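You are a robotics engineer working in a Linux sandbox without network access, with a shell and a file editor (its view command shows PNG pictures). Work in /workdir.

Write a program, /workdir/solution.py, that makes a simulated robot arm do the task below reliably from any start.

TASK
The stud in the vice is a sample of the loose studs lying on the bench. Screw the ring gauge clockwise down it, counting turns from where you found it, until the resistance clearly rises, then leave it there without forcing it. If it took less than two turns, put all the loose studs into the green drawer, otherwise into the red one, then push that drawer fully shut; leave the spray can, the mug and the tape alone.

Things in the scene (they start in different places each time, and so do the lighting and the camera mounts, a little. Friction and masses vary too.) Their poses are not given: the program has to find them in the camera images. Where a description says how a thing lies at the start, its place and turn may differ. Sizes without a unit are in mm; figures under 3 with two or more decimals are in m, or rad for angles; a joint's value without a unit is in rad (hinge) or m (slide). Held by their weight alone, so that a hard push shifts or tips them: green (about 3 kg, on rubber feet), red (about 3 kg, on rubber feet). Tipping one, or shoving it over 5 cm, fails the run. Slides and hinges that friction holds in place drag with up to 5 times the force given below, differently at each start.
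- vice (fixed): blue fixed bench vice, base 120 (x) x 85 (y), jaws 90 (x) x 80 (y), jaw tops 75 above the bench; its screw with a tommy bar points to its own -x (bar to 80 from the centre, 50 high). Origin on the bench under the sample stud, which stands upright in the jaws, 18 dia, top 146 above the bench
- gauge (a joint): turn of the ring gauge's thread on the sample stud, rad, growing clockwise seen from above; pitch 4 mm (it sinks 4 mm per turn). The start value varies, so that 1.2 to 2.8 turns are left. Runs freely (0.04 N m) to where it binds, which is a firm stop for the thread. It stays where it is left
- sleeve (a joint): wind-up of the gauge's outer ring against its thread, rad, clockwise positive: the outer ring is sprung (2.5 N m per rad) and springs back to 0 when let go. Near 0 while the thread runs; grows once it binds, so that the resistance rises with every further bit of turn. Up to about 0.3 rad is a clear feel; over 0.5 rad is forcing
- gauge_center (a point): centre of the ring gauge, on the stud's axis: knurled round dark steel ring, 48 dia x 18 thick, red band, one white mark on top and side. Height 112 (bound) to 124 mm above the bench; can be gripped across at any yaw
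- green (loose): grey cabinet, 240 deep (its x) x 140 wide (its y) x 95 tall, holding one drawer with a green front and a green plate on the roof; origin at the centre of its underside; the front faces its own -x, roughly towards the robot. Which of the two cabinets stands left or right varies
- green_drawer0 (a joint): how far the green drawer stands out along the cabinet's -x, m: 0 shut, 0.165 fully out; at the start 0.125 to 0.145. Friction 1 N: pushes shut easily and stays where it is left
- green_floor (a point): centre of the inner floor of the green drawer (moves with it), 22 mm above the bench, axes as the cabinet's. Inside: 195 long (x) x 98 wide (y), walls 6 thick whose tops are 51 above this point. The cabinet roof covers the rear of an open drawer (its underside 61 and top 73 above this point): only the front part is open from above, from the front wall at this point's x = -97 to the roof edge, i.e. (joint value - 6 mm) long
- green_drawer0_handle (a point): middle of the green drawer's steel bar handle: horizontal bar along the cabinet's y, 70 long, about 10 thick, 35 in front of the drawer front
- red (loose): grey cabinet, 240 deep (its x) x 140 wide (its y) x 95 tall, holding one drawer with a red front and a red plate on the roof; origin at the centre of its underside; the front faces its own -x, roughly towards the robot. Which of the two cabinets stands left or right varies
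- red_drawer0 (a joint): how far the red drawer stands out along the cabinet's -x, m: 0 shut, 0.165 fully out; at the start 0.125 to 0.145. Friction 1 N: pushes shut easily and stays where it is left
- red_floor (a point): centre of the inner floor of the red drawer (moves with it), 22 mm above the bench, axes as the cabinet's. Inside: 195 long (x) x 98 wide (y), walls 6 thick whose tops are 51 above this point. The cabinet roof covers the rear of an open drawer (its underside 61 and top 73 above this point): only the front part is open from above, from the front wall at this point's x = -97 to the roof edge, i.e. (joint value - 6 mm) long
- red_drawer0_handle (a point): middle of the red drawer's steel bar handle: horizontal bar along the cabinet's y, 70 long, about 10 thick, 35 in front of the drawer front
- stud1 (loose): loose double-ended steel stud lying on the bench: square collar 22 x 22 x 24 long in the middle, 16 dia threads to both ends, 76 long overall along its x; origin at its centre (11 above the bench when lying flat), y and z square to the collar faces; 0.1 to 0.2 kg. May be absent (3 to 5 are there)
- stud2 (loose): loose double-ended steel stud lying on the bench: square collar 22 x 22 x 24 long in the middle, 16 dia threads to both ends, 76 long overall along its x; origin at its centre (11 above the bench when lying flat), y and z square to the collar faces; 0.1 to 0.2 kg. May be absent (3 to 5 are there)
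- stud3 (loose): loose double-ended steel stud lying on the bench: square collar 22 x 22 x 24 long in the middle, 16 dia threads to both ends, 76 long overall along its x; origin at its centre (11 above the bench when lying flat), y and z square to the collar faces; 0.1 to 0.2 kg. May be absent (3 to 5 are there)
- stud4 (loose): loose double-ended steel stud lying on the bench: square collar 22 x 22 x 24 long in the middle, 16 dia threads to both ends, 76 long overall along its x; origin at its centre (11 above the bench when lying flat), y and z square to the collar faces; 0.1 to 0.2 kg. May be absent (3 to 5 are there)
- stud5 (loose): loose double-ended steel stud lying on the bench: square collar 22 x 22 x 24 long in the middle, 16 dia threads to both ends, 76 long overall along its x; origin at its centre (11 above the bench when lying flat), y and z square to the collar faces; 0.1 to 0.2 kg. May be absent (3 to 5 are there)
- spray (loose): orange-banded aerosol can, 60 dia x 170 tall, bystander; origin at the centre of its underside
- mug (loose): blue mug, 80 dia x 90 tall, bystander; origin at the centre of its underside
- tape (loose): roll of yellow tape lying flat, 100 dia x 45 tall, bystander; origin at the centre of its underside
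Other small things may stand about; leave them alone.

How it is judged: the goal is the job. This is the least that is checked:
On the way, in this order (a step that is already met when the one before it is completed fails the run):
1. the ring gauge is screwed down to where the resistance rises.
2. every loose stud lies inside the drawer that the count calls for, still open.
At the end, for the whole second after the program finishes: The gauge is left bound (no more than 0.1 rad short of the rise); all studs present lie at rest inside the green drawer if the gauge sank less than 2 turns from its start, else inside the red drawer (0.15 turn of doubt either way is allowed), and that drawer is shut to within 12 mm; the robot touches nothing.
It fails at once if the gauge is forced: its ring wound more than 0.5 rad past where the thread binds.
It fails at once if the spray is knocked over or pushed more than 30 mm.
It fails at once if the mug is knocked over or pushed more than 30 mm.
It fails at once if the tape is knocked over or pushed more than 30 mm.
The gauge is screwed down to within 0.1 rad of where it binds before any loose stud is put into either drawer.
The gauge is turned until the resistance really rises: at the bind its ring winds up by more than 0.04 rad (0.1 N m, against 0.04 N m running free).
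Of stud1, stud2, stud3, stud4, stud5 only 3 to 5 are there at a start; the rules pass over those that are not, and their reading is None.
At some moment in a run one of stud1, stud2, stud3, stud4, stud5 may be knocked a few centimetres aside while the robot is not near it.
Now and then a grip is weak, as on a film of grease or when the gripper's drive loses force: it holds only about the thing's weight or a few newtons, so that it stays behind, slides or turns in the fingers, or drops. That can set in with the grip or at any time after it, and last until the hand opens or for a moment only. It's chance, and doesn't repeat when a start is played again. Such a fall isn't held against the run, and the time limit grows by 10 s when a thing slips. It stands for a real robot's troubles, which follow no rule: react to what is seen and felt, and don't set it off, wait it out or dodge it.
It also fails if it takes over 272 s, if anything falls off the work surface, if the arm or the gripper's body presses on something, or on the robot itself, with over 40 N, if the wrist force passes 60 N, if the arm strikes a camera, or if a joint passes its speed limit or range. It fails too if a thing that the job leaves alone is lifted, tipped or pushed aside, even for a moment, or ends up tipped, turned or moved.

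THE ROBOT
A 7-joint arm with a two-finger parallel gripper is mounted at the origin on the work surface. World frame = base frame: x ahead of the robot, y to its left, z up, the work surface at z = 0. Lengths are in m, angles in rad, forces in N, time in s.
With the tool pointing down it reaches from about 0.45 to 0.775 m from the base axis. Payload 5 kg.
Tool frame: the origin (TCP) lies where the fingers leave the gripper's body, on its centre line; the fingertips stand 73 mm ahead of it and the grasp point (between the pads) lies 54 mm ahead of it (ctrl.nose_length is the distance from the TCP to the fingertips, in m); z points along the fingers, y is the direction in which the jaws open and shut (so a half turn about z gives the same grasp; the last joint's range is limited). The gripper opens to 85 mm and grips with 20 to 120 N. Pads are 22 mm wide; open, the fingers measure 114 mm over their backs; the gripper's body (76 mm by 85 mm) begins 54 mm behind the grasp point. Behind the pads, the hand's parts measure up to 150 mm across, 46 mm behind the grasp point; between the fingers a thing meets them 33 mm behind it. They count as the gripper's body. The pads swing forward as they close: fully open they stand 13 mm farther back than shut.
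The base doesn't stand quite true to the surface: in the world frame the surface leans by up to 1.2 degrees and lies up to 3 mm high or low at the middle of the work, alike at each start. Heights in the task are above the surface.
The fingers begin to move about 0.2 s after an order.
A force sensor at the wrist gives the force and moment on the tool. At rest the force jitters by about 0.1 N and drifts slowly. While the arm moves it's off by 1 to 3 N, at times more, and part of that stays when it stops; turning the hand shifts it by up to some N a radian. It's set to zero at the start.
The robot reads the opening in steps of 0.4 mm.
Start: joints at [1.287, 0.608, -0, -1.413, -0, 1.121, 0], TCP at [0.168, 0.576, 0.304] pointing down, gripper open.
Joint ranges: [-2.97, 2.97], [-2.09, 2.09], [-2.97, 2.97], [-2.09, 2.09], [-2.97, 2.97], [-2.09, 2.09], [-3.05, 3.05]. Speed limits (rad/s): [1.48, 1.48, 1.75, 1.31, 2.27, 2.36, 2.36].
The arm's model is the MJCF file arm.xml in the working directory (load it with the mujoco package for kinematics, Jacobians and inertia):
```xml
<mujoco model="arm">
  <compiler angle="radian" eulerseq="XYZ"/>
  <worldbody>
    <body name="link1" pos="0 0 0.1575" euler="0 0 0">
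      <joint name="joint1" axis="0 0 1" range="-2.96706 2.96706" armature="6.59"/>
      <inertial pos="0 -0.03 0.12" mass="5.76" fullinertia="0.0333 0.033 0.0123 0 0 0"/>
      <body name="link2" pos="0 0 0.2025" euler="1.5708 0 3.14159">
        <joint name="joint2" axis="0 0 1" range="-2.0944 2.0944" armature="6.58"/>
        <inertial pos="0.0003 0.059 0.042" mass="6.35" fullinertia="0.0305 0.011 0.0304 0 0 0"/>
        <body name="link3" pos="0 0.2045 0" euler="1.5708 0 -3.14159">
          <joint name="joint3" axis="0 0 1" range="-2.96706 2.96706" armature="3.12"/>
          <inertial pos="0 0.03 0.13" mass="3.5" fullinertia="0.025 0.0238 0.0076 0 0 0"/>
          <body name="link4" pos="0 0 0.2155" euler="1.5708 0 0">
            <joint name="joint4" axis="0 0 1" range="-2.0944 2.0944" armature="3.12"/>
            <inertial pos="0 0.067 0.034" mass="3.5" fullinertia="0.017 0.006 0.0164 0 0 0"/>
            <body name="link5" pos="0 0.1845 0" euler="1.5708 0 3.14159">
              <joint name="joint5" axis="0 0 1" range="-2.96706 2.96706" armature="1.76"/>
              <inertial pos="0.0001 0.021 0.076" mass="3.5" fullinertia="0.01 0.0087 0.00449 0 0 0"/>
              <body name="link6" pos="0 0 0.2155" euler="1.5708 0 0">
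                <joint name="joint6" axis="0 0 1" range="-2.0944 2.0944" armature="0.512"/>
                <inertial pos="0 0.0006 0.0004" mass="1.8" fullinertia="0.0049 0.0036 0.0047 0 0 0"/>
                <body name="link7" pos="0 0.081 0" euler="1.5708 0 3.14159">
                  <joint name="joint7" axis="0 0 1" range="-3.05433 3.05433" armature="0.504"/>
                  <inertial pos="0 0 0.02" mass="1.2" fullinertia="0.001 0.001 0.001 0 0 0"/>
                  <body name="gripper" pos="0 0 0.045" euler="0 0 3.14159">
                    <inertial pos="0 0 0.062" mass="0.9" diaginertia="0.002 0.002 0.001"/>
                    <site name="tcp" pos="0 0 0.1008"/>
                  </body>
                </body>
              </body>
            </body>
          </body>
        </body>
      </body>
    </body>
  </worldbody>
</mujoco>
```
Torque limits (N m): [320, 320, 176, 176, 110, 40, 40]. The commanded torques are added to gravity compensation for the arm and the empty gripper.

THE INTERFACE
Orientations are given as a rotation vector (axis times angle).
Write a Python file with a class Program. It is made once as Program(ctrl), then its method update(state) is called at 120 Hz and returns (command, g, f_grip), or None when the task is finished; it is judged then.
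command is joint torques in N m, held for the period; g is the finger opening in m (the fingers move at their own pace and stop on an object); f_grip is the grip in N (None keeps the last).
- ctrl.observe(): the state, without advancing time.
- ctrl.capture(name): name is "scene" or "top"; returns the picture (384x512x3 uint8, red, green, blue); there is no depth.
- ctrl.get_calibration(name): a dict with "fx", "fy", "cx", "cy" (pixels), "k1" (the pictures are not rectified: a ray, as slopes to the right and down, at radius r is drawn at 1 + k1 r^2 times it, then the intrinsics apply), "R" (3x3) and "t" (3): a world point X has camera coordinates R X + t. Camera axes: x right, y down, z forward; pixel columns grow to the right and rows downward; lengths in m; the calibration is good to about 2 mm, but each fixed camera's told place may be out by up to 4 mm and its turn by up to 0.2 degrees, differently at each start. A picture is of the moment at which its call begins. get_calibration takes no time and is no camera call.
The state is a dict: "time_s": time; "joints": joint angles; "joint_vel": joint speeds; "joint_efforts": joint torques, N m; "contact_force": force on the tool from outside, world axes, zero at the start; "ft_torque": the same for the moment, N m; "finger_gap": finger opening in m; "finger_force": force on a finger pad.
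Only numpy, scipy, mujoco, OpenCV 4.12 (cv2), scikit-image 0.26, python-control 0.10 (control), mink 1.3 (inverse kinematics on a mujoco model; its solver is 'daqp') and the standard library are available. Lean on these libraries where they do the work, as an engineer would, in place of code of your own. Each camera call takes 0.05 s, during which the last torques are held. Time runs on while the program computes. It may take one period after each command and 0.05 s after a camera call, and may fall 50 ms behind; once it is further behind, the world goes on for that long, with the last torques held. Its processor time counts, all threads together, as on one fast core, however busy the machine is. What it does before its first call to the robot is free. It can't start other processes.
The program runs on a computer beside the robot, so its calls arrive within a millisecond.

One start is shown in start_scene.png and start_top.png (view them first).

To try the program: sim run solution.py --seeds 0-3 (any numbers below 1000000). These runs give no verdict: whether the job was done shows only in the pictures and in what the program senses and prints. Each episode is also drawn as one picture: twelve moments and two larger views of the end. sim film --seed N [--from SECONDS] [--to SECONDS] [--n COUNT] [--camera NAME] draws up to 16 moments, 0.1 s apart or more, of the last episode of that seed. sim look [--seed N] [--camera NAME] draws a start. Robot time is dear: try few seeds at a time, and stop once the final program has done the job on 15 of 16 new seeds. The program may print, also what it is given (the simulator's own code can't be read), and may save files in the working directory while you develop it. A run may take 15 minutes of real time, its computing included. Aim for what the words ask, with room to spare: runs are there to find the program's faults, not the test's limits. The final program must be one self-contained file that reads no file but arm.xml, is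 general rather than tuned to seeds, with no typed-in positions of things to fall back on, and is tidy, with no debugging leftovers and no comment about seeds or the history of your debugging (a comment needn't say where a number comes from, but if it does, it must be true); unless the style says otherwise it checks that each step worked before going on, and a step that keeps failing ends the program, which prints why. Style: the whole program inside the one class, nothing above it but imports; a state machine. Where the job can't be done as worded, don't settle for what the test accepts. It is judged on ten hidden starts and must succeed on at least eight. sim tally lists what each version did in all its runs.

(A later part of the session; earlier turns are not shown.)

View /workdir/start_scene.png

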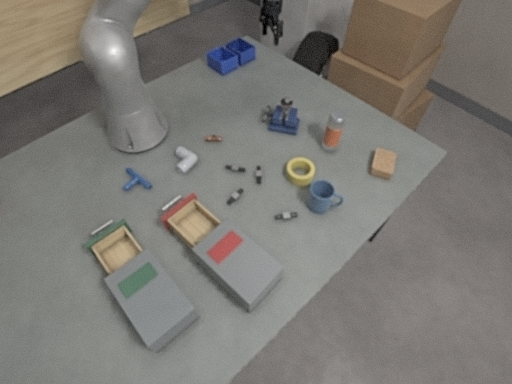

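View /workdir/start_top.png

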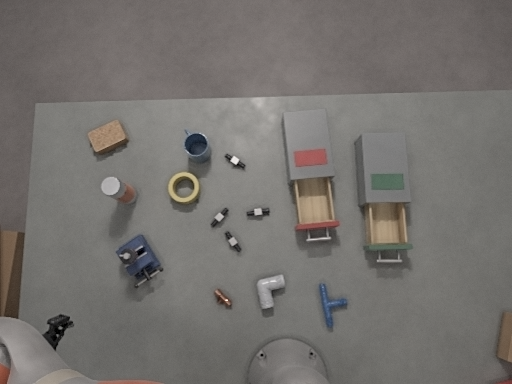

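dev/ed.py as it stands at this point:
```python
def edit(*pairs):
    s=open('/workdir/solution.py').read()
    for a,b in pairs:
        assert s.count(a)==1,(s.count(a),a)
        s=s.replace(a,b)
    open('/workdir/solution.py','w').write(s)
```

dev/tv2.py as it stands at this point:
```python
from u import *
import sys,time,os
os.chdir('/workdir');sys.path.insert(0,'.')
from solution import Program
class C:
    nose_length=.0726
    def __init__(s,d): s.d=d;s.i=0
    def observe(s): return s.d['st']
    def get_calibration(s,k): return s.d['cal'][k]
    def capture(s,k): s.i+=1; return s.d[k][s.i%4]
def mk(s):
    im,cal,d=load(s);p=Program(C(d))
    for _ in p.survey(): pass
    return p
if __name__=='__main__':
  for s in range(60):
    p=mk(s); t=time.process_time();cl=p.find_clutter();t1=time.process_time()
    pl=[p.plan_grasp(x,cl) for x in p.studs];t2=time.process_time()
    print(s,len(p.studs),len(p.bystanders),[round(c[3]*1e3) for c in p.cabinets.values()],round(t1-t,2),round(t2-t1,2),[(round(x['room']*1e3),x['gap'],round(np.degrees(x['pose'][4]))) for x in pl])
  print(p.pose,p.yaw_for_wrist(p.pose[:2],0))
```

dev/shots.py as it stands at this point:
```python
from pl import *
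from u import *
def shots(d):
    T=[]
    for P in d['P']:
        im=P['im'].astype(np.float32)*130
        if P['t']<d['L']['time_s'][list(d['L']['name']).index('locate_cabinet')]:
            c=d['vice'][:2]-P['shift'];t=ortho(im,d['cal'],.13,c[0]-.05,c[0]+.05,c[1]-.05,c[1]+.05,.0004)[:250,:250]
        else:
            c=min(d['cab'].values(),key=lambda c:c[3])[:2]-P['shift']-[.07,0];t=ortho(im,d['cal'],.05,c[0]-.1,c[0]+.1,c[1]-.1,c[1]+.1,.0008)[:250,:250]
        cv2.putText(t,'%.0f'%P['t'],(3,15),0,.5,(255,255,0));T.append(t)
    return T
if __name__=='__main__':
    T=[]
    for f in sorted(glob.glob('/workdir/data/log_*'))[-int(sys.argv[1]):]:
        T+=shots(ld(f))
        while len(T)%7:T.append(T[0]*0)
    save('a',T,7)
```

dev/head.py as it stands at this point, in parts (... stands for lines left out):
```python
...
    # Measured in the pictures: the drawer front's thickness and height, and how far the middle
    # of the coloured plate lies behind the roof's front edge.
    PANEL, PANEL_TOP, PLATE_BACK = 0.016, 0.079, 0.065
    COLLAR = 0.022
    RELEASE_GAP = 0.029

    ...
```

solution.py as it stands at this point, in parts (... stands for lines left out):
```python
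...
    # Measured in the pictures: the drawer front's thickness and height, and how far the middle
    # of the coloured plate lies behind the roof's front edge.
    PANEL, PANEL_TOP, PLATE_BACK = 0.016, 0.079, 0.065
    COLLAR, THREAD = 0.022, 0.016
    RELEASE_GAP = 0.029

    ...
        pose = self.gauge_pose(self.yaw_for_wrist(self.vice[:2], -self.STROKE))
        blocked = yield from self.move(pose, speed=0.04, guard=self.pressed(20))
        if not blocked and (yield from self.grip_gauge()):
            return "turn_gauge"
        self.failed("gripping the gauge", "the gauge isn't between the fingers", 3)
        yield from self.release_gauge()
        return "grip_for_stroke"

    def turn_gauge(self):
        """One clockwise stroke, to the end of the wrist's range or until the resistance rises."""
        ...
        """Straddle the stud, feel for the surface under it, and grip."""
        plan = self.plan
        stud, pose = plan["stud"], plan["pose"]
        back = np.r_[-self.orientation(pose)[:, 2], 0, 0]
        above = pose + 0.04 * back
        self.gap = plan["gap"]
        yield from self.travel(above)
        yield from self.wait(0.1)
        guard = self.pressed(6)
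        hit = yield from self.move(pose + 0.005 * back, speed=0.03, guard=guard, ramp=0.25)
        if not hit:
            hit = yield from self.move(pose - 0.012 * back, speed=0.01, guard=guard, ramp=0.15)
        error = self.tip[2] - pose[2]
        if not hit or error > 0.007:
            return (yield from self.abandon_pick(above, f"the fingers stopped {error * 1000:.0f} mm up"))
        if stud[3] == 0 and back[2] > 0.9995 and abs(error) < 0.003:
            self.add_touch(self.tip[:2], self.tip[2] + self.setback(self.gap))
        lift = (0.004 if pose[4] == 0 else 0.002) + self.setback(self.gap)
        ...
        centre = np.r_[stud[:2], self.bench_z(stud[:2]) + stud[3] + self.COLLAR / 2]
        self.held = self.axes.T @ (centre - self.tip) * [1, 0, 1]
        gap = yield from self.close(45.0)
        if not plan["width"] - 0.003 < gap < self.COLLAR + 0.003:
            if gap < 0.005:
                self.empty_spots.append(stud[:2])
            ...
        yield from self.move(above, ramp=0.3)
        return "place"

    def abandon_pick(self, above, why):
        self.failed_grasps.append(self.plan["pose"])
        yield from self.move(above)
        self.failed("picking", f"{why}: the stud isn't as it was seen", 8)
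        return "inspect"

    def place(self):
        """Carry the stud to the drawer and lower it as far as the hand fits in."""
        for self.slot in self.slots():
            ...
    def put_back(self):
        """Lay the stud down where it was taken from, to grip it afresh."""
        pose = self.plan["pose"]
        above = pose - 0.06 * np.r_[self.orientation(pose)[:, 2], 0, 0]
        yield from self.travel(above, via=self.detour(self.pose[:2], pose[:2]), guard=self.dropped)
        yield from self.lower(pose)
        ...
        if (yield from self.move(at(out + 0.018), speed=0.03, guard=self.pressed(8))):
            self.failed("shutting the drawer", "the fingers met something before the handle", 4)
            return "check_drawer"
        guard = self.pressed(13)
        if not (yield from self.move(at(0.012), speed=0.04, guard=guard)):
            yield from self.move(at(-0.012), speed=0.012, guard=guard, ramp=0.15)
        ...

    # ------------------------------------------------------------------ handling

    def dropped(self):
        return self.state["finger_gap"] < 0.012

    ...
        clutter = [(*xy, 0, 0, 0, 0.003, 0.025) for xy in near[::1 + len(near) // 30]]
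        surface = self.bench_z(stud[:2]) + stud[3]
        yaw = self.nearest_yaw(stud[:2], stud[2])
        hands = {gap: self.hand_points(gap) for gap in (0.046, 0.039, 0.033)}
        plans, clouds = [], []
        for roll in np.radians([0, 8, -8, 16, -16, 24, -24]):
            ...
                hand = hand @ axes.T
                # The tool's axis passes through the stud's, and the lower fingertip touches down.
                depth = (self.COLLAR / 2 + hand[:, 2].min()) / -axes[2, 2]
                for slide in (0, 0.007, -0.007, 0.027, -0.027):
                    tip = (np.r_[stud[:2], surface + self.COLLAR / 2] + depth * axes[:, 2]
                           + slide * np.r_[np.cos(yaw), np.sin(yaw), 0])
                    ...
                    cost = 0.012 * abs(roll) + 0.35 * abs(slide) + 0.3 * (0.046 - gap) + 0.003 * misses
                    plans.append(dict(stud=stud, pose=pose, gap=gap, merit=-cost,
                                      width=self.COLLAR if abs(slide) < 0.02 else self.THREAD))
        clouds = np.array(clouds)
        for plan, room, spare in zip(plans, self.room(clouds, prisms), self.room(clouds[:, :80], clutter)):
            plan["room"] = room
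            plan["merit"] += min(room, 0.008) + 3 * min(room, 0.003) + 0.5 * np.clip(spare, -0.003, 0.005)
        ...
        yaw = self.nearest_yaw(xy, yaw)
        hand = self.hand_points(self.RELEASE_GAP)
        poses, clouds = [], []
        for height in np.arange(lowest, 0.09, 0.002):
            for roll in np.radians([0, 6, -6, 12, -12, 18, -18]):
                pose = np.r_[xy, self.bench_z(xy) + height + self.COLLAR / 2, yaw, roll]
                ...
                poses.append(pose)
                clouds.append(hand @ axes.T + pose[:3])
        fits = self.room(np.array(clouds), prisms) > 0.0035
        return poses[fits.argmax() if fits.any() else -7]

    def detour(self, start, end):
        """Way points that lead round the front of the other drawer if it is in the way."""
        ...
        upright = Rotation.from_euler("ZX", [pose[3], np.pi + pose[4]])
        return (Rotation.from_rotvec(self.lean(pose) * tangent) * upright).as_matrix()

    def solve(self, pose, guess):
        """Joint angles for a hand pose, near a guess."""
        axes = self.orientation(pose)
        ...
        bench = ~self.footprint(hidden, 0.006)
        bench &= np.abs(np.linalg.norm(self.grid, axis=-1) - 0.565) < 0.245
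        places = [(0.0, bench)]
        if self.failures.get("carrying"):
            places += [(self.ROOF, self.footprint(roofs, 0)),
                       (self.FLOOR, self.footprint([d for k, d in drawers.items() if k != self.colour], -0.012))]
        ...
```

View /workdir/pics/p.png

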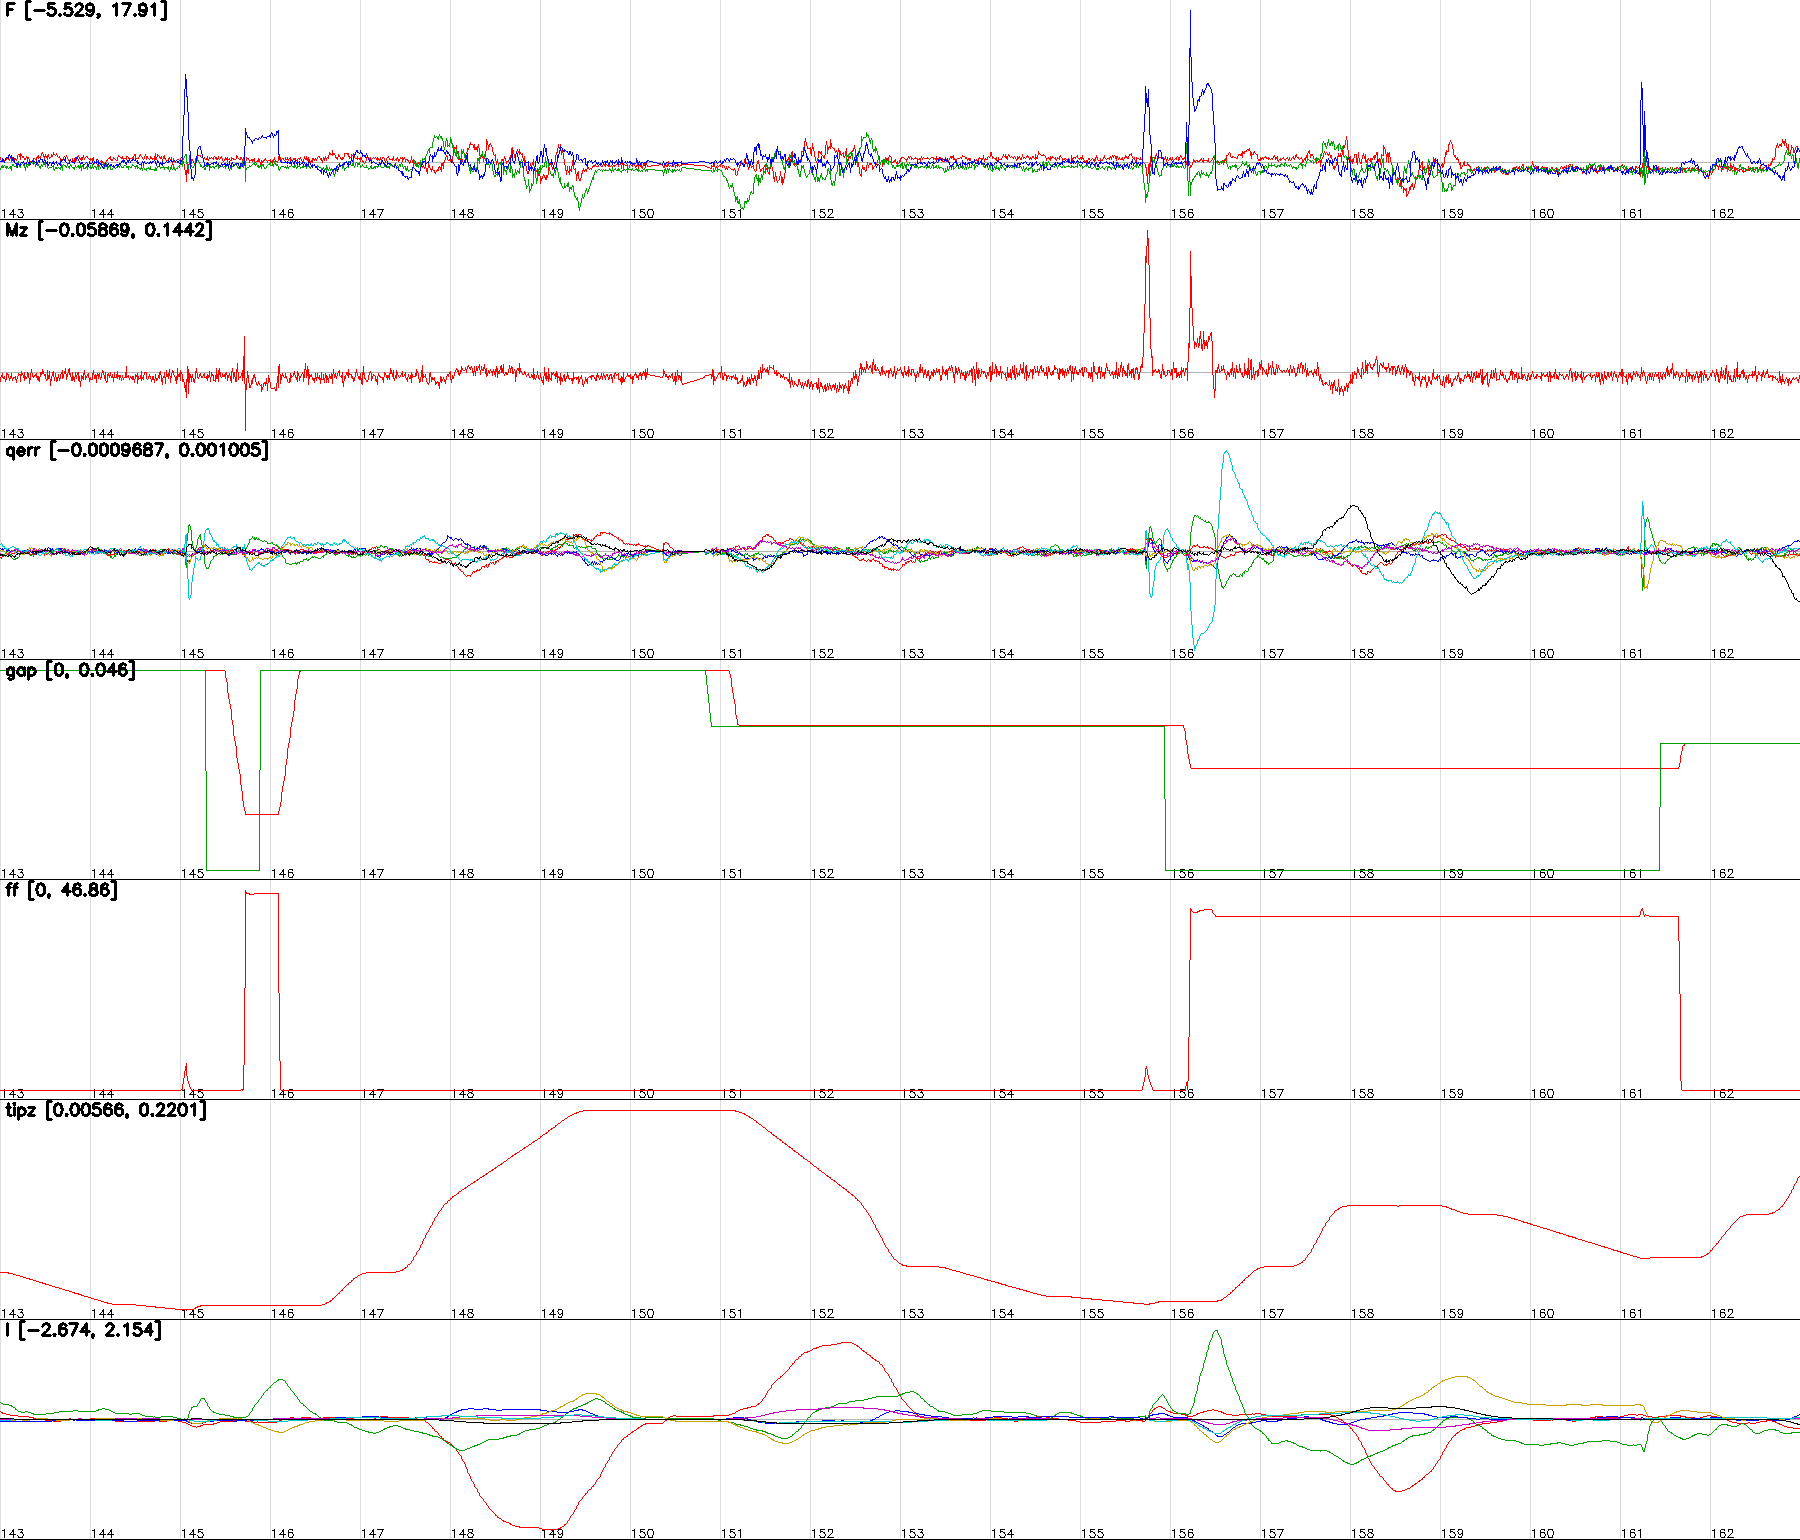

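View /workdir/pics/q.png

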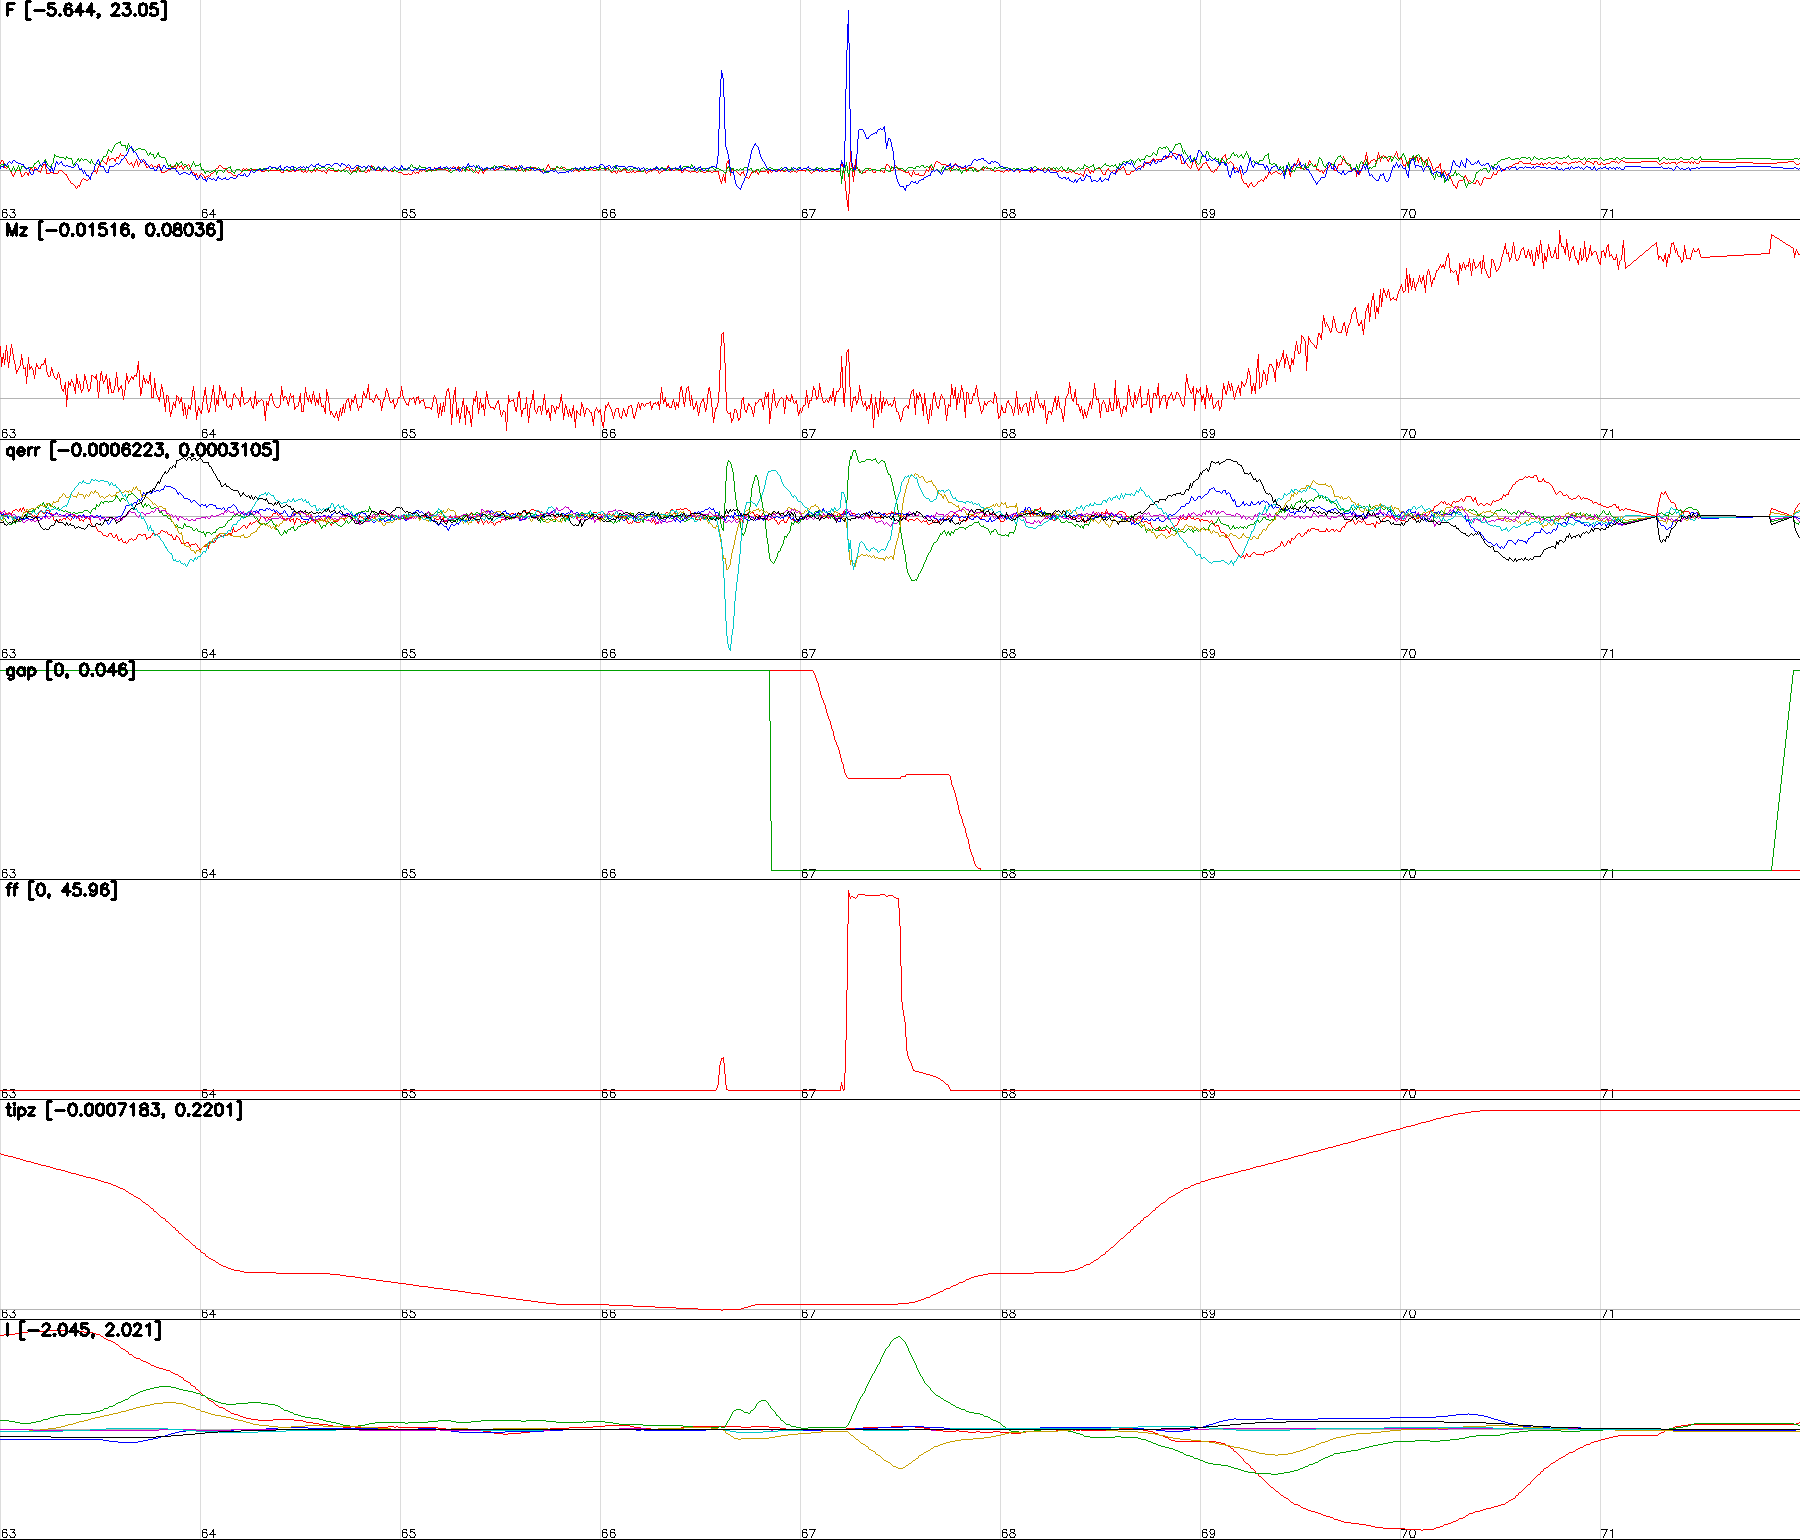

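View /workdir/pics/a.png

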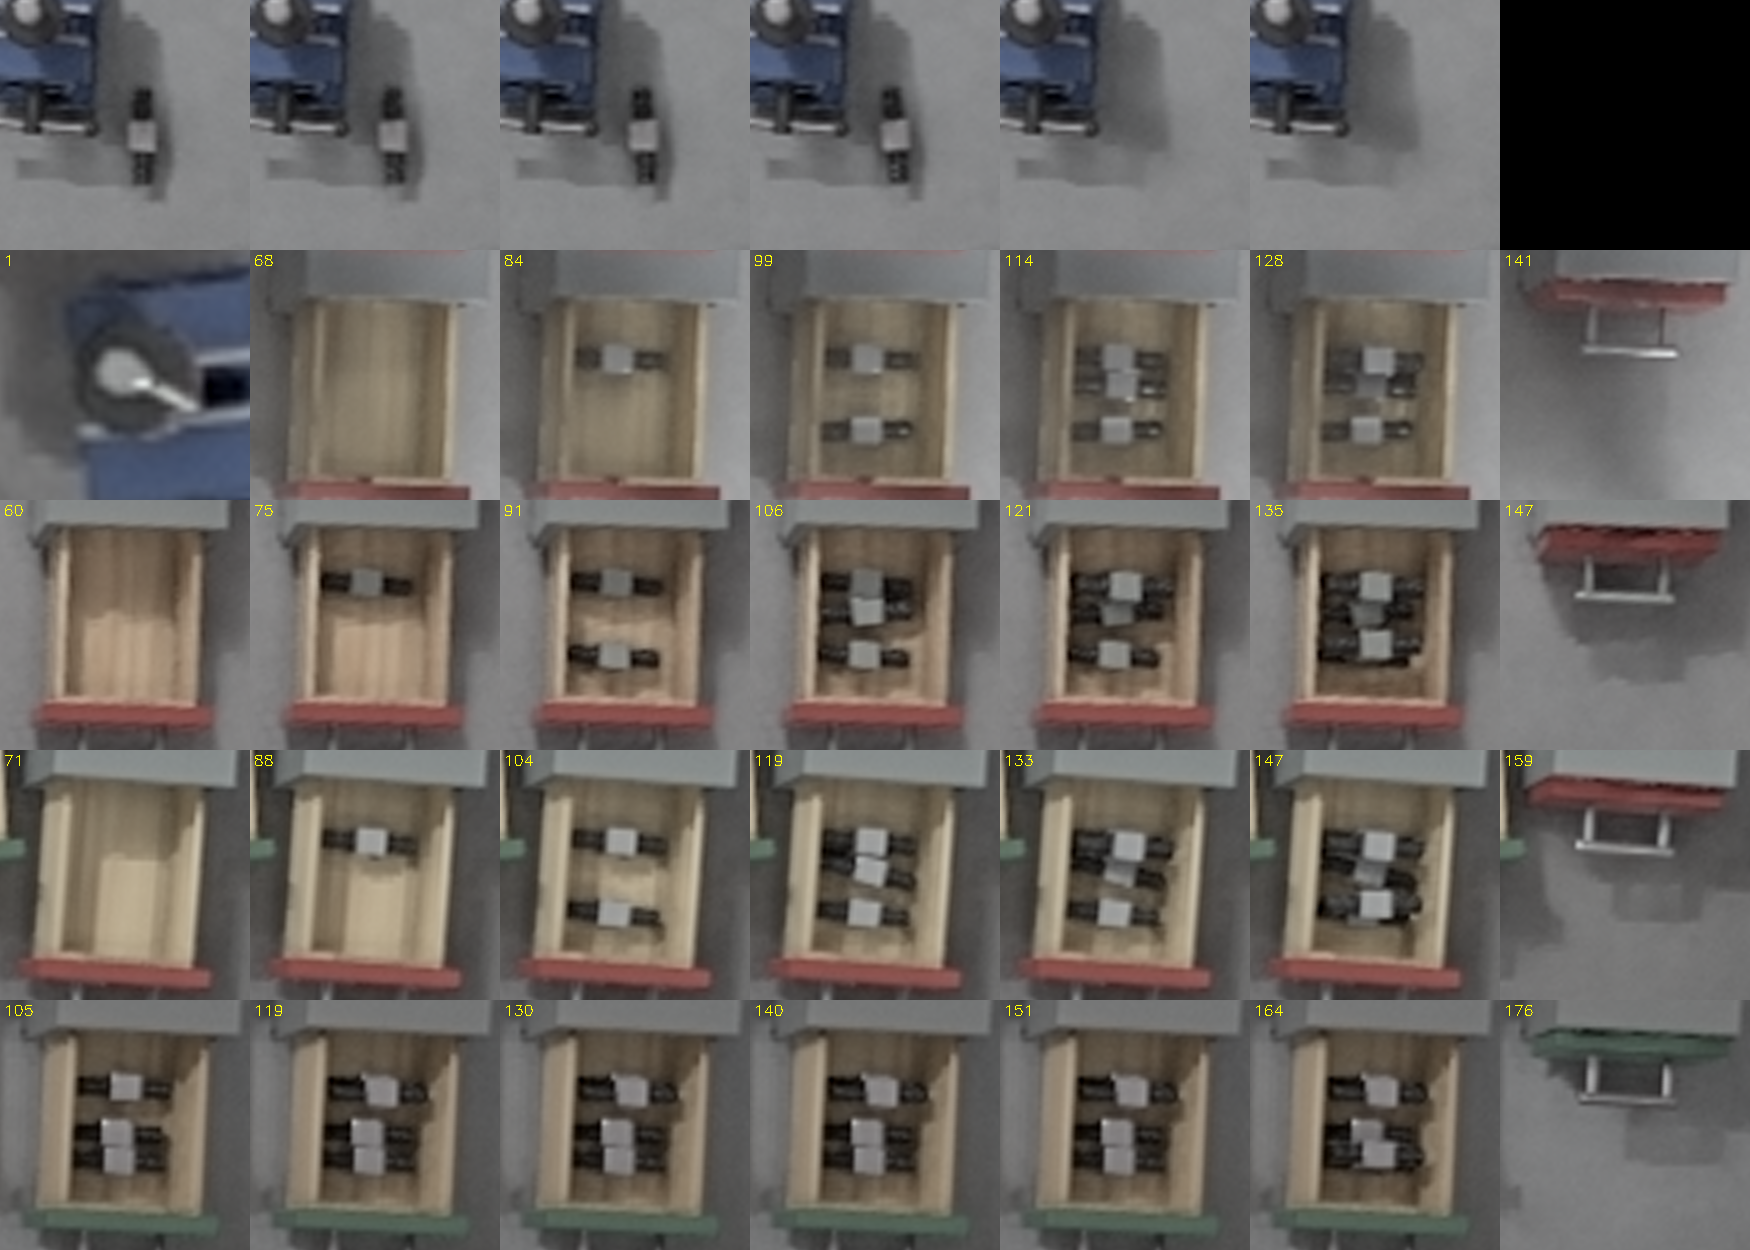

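```bash
cd /workdir/dev; python - <<'E'
from ed import edit
s=open('../solution.py').read()
def between(a,b): return s[s.index(a):s.index(b)]
edit((between('        if not plan["width"]','    def abandon_pick'),'''        dragging = plan["drag"].any()
        if not (0.010 if dragging else self.COLLAR - 0.003) < gap < self.COLLAR + 0.003:
            if gap < 0.005:
                self.empty_spots.append(stud[:2])
            yield from self.set_gap(max(plan["gap"], gap + 0.006))
            return (yield from self.abandon_pick(above, f"the fingers closed to {gap * 1000:.0f} mm"))
        if dragging:
            return "drag_clear"
        yield from self.move(above, ramp=0.3)
        return "place"

    def drag_clear(self):
        """Draw a hemmed-in stud along the bench by its thread, so that its collar can be reached."""
        yield from self.move(self.pose + np.r_[self.plan["drag"], 0, 0], speed=0.02, guard=self.pressed(6))
        yield from self.set_gap(self.plan["gap"])
        yield from self.move(self.backed_off(self.pose, 0.04))
        self.failed("reaching a collar", "a stud had to be drawn clear first", 5)
        return "inspect"

'''),
(between('    def abandon_pick','    def place'),''),
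('''    def dropped(self):''','''    def abandon_pick(self, above, why):
        self.failed_grasps.append(self.plan["pose"])
        yield from self.move(above)
        self.failed("picking", f"{why}: the stud isn't as it was seen", 8)
        return "inspect"

    def dropped(self):'''),
('''        back = np.r_[-self.orientation(pose)[:, 2], 0, 0]
        above = pose + 0.04 * back
''','''        above = self.backed_off(pose, 0.04)
'''),
('pose + 0.005 * back','self.backed_off(pose, 0.005)'),
('pose - 0.012 * back','self.backed_off(pose, -0.012)'),
('back[2] > 0.9995','self.axes[2, 2] < -0.9995'),
('above = pose - 0.06 * np.r_[self.orientation(pose)[:, 2], 0, 0]','above = self.backed_off(pose, 0.06)'),
('''    def solve(self''','''    def backed_off(self, pose, distance):
        return pose - distance * np.r_[self.orientation(pose)[:, 2], 0, 0]

    def solve(self'''),
(between('                for slide in (0, 0.007','        clouds = np.array(clouds)\n        for plan'),'''                for slide, drag in ((0, 0), (0.007, 0), (-0.007, 0), (0.027, 0.035), (-0.027, -0.035)):
                    tip = centre + depth * axes[:, 2] + slide * along
                    pose = np.r_[tip, yaw, roll]
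                    cloud = hand + tip + [0, 0, 0.002]
                    clouds.append(np.vstack([cloud, cloud[::3] - 0.04 * axes[:, 2], cloud[::3] + drag * along,
                                             centre + 2.2 * drag * along]))
                    misses = sum(np.abs(pose - p)[[0, 1, 4]].max() < 0.005 for p in self.failed_grasps)
                    cost = (0.012 * abs(roll) + 0.35 * abs(slide) + 0.3 * abs(drag)
                            + 0.3 * (0.046 - gap) + 0.004 * misses)
                    plans.append(dict(stud=stud, pose=pose, gap=gap, drag=drag * along, merit=-cost))
'''),
('''        hands = {gap''','''        centre, along = np.r_[stud[:2], surface + self.COLLAR / 2], np.array([np.cos(yaw), np.sin(yaw), 0])
        hands = {gap'''),
('COLLAR, THREAD = 0.022, 0.016','COLLAR = 0.022'),
('''        return poses[fits.argmax() if fits.any() else -7]
''','''        return min(zip(poses, fits), key=lambda p: (not p[1], p[0][2] + 0.02 * abs(p[0][4])))[0]
'''),
('np.arange(lowest, 0.09, 0.002)','np.arange(lowest, 0.1, 0.002)'),
('if self.failures.get("carrying"):','if self.failures:'),
('guard = self.pressed(13)','guard = self.pressed(15)'),
)
E
python - <<'E' | grep -v found
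from tv2 import *
for s in range(60):
    p=mk(s);n=len(p.studs);p.failures={'a':1}
    st=p.find_loose_studs()
    if len(st)!=n: print(s,n,np.round(st,3))
    cl=p.find_clutter()
    for x in p.studs:
        pl=p.plan_grasp(x,cl)
        if pl['drag'].any() or pl['room']<.004: print(s,pl)
E
cat > force.py <<'E'
import numpy as np
ns={}
exec(open('/workdir/dev/logrun.py').read(),ns)
class Program(ns['Program']):
    """Injects faults: loose grip on the ring, one drag, drops on a roof / other drawer / bench, one put-back."""
    n=0;first=True
    def update(s,st):
        r=super().update(st)
        if r and s.running.__name__=='turn_gauge' and s.strokes==0 and -1<st['joints'][6]<1.5: r=(r[0],0.054,r[2])
        return r
    def plan_grasp(s,stud,cl):
        p=super().plan_grasp(stud,cl)
        if s.first and p['room']>.03:
            a=np.r_[np.cos(p['pose'][3]),np.sin(p['pose'][3]),0]
            p['pose'][:3]+=.027*a;p['drag']=.035*a;p['merit']=1
        return p
    def drag_clear(s):
        s.first=False
        return (yield from super().drag_clear())
    def place(s):
        s.n+=1;other='red' if s.colour=='green' else 'green'
        s.slot=s.slots()[0]
        if s.n in(1,2):
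            xy=s.cabinet_point(other,.07 if s.n==1 else -.07,0.005)
            yield from s.travel(np.r_[xy,.125,s.nearest_yaw(xy,1.2),0])
            yield from s.set_gap(.04);yield from s.wait(.3);yield from s.set_gap(0)
            return s.note_drop()
        if s.n==3: return (yield from super().place())
        if s.n==4:
            yield from s.move(s.pose+[0,0,.06,0,0]);return 'put_back'
        if s.n==5:
            xy=s.cabinet_point(s.colour,-.06,0.0)
            yield from s.travel(np.r_[xy,.125,s.nearest_yaw(xy,1.57),0])
            yield from s.set_gap(.04);yield from s.wait(.3);yield from s.set_gap(0)
            return s.note_drop()
        return (yield from super().place())
E
cd ..; rm data/log_*; time sim run dev/force.py --seeds 8,10
```

```text
3 {'stud': array([0.41096626, 0.13604049, 0.02423721, 0.        ]), 'pose': array([0.41100788, 0.13560181, 0.01201211, 0.02423721, 0.41887902]), 'gap': 0.033, 'drag': array([0., 0., 0.]), 'merit': np.float64(0.006183782036521137), 'room': np.float64(0.0036103302822648037)}
46 {'stud': array([0.47953662, 0.26439526, 2.488781  , 0.        ]), 'pose': array([ 0.47371959,  0.26831193,  0.01194801, -0.65281166,  0.41887902]), 'gap': 0.033, 'drag': array([ 0., -0.,  0.]), 'merit': np.float64(7.332354384083882e-05), 'room': np.float64(0.0022374679473961268)}
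seed 8: ran (177.07 s, 3.79 s of it while the program computed)
  peaks (forces smoothed over 0.04 s; joint_speed as a share of its limit): {'wrist_N': 13.39, 'joint_speed': 0.72}
  printed:
    [  1.4 s] found the vice, both cabinets and 3 studs
    [ 55.2 s] the resistance rose to 0.52 N m
    [ 62.0 s] bound after 2.49 turns (2.91 by the wrist, 2.49 by depth): the studs go into the red drawer
    [ 79.8 s] a stud had to be drawn clear first
    [ 92.9 s] the stud slipped out of the fingers
    [106.0 s] the stud slipped out of the fingers
    [120.6 s] let go of a stud about 4 mm above its place
    [147.8 s] the stud slipped out of the fingers
    [150.2 s] the stud fell into the right drawer
    [160.9 s] let go of a stud about 16 mm above its place
    [164.2 s] 3 studs are in the drawer and none is left outside
    [175.6 s] done: the red drawer is shut (seen -1 mm out)
    /workdir/data/log_1799223625497635781.pkl plane [ 0.0021 -0.0105  0.0007] shift [-0.0014  0.0018] [[0.4545, 0.4174, 0.0035], [0.5863, -0.3383, 0.0016], [0.5738, 0.121, 0.002], [0.5788, 0.1275, 0.0019], [0.7026, 0.034, 0.0004], [0.4527, 0.0669, 0.0033]]
seed 10: ran (146.73 s, 4.35 s of it while the program computed)
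  peaks (forces smoothed over 0.04 s; joint_speed as a share of its limit): {'wrist_N': 12.92, 'joint_speed': 0.72}
  printed:
    [  1.4 s] found the vice, both cabinets and 3 studs
    [ 44.8 s] the resistance rose to 0.53 N m
    [ 51.2 s] bound after 1.60 turns (2.02 by the wrist, 1.60 by depth): the studs go into the green drawer
    [ 69.3 s] a stud had to be drawn clear first
    [ 83.8 s] the stud slipped out of the fingers
    [ 96.4 s] the stud slipped out of the fingers
    [111.5 s] let go of a stud about 3 mm above its place
    [137.6 s] the stud slipped out of the fingers
    [139.9 s] the stud fell into the right drawer
    [139.9 s] a stud is missing and isn't to be seen
    [141.7 s] a stud is missing and isn't to be seen
    [143.6 s] a stud is missing and isn't to be seen
    [145.3 s] a stud is missing and isn't to be seen
    [145.3 s] stopping: finding a stud failed 4 times (a stud is missing and isn't to be seen)
    /workdir/data/log_1799223591627289325.pkl plane [ 0.0021 -0.0107  0.0006] shift [-0.001   0.0009] [[0.3668, 0.2276, 0.0043], [0.581, -0.4012, 0.0016], [0.7634, 0.0138, -0.0002], [0.7674, 0.0072, -0.0003], [0.5422, -0.0072, 0.0022], [0.4769, 0.1382, 0.0031]]
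seed 8 drawn, picture: /workdir/pics/film_71_8.png
seed 10 drawn, picture: /workdir/pics/film_71_10.png
2 run

real	3m8.522s
user	0m0.026s
sys	0m0.004s
```

View /workdir/pics/film_71_10.png

```bash
cd /workdir/dev; python - <<'E'
from shots import *
T=[]
for f in sorted(glob.glob('/workdir/data/log_*')):
  d=ld(f)
  for P in d['P'][2:10]: T.append(ortho(P['im'].astype(np.float32)*130,d['cal'],.03,.35,.83,-.5,.2,.0015))
save('a',T,4)
E
```

View /workdir/pics/a.png

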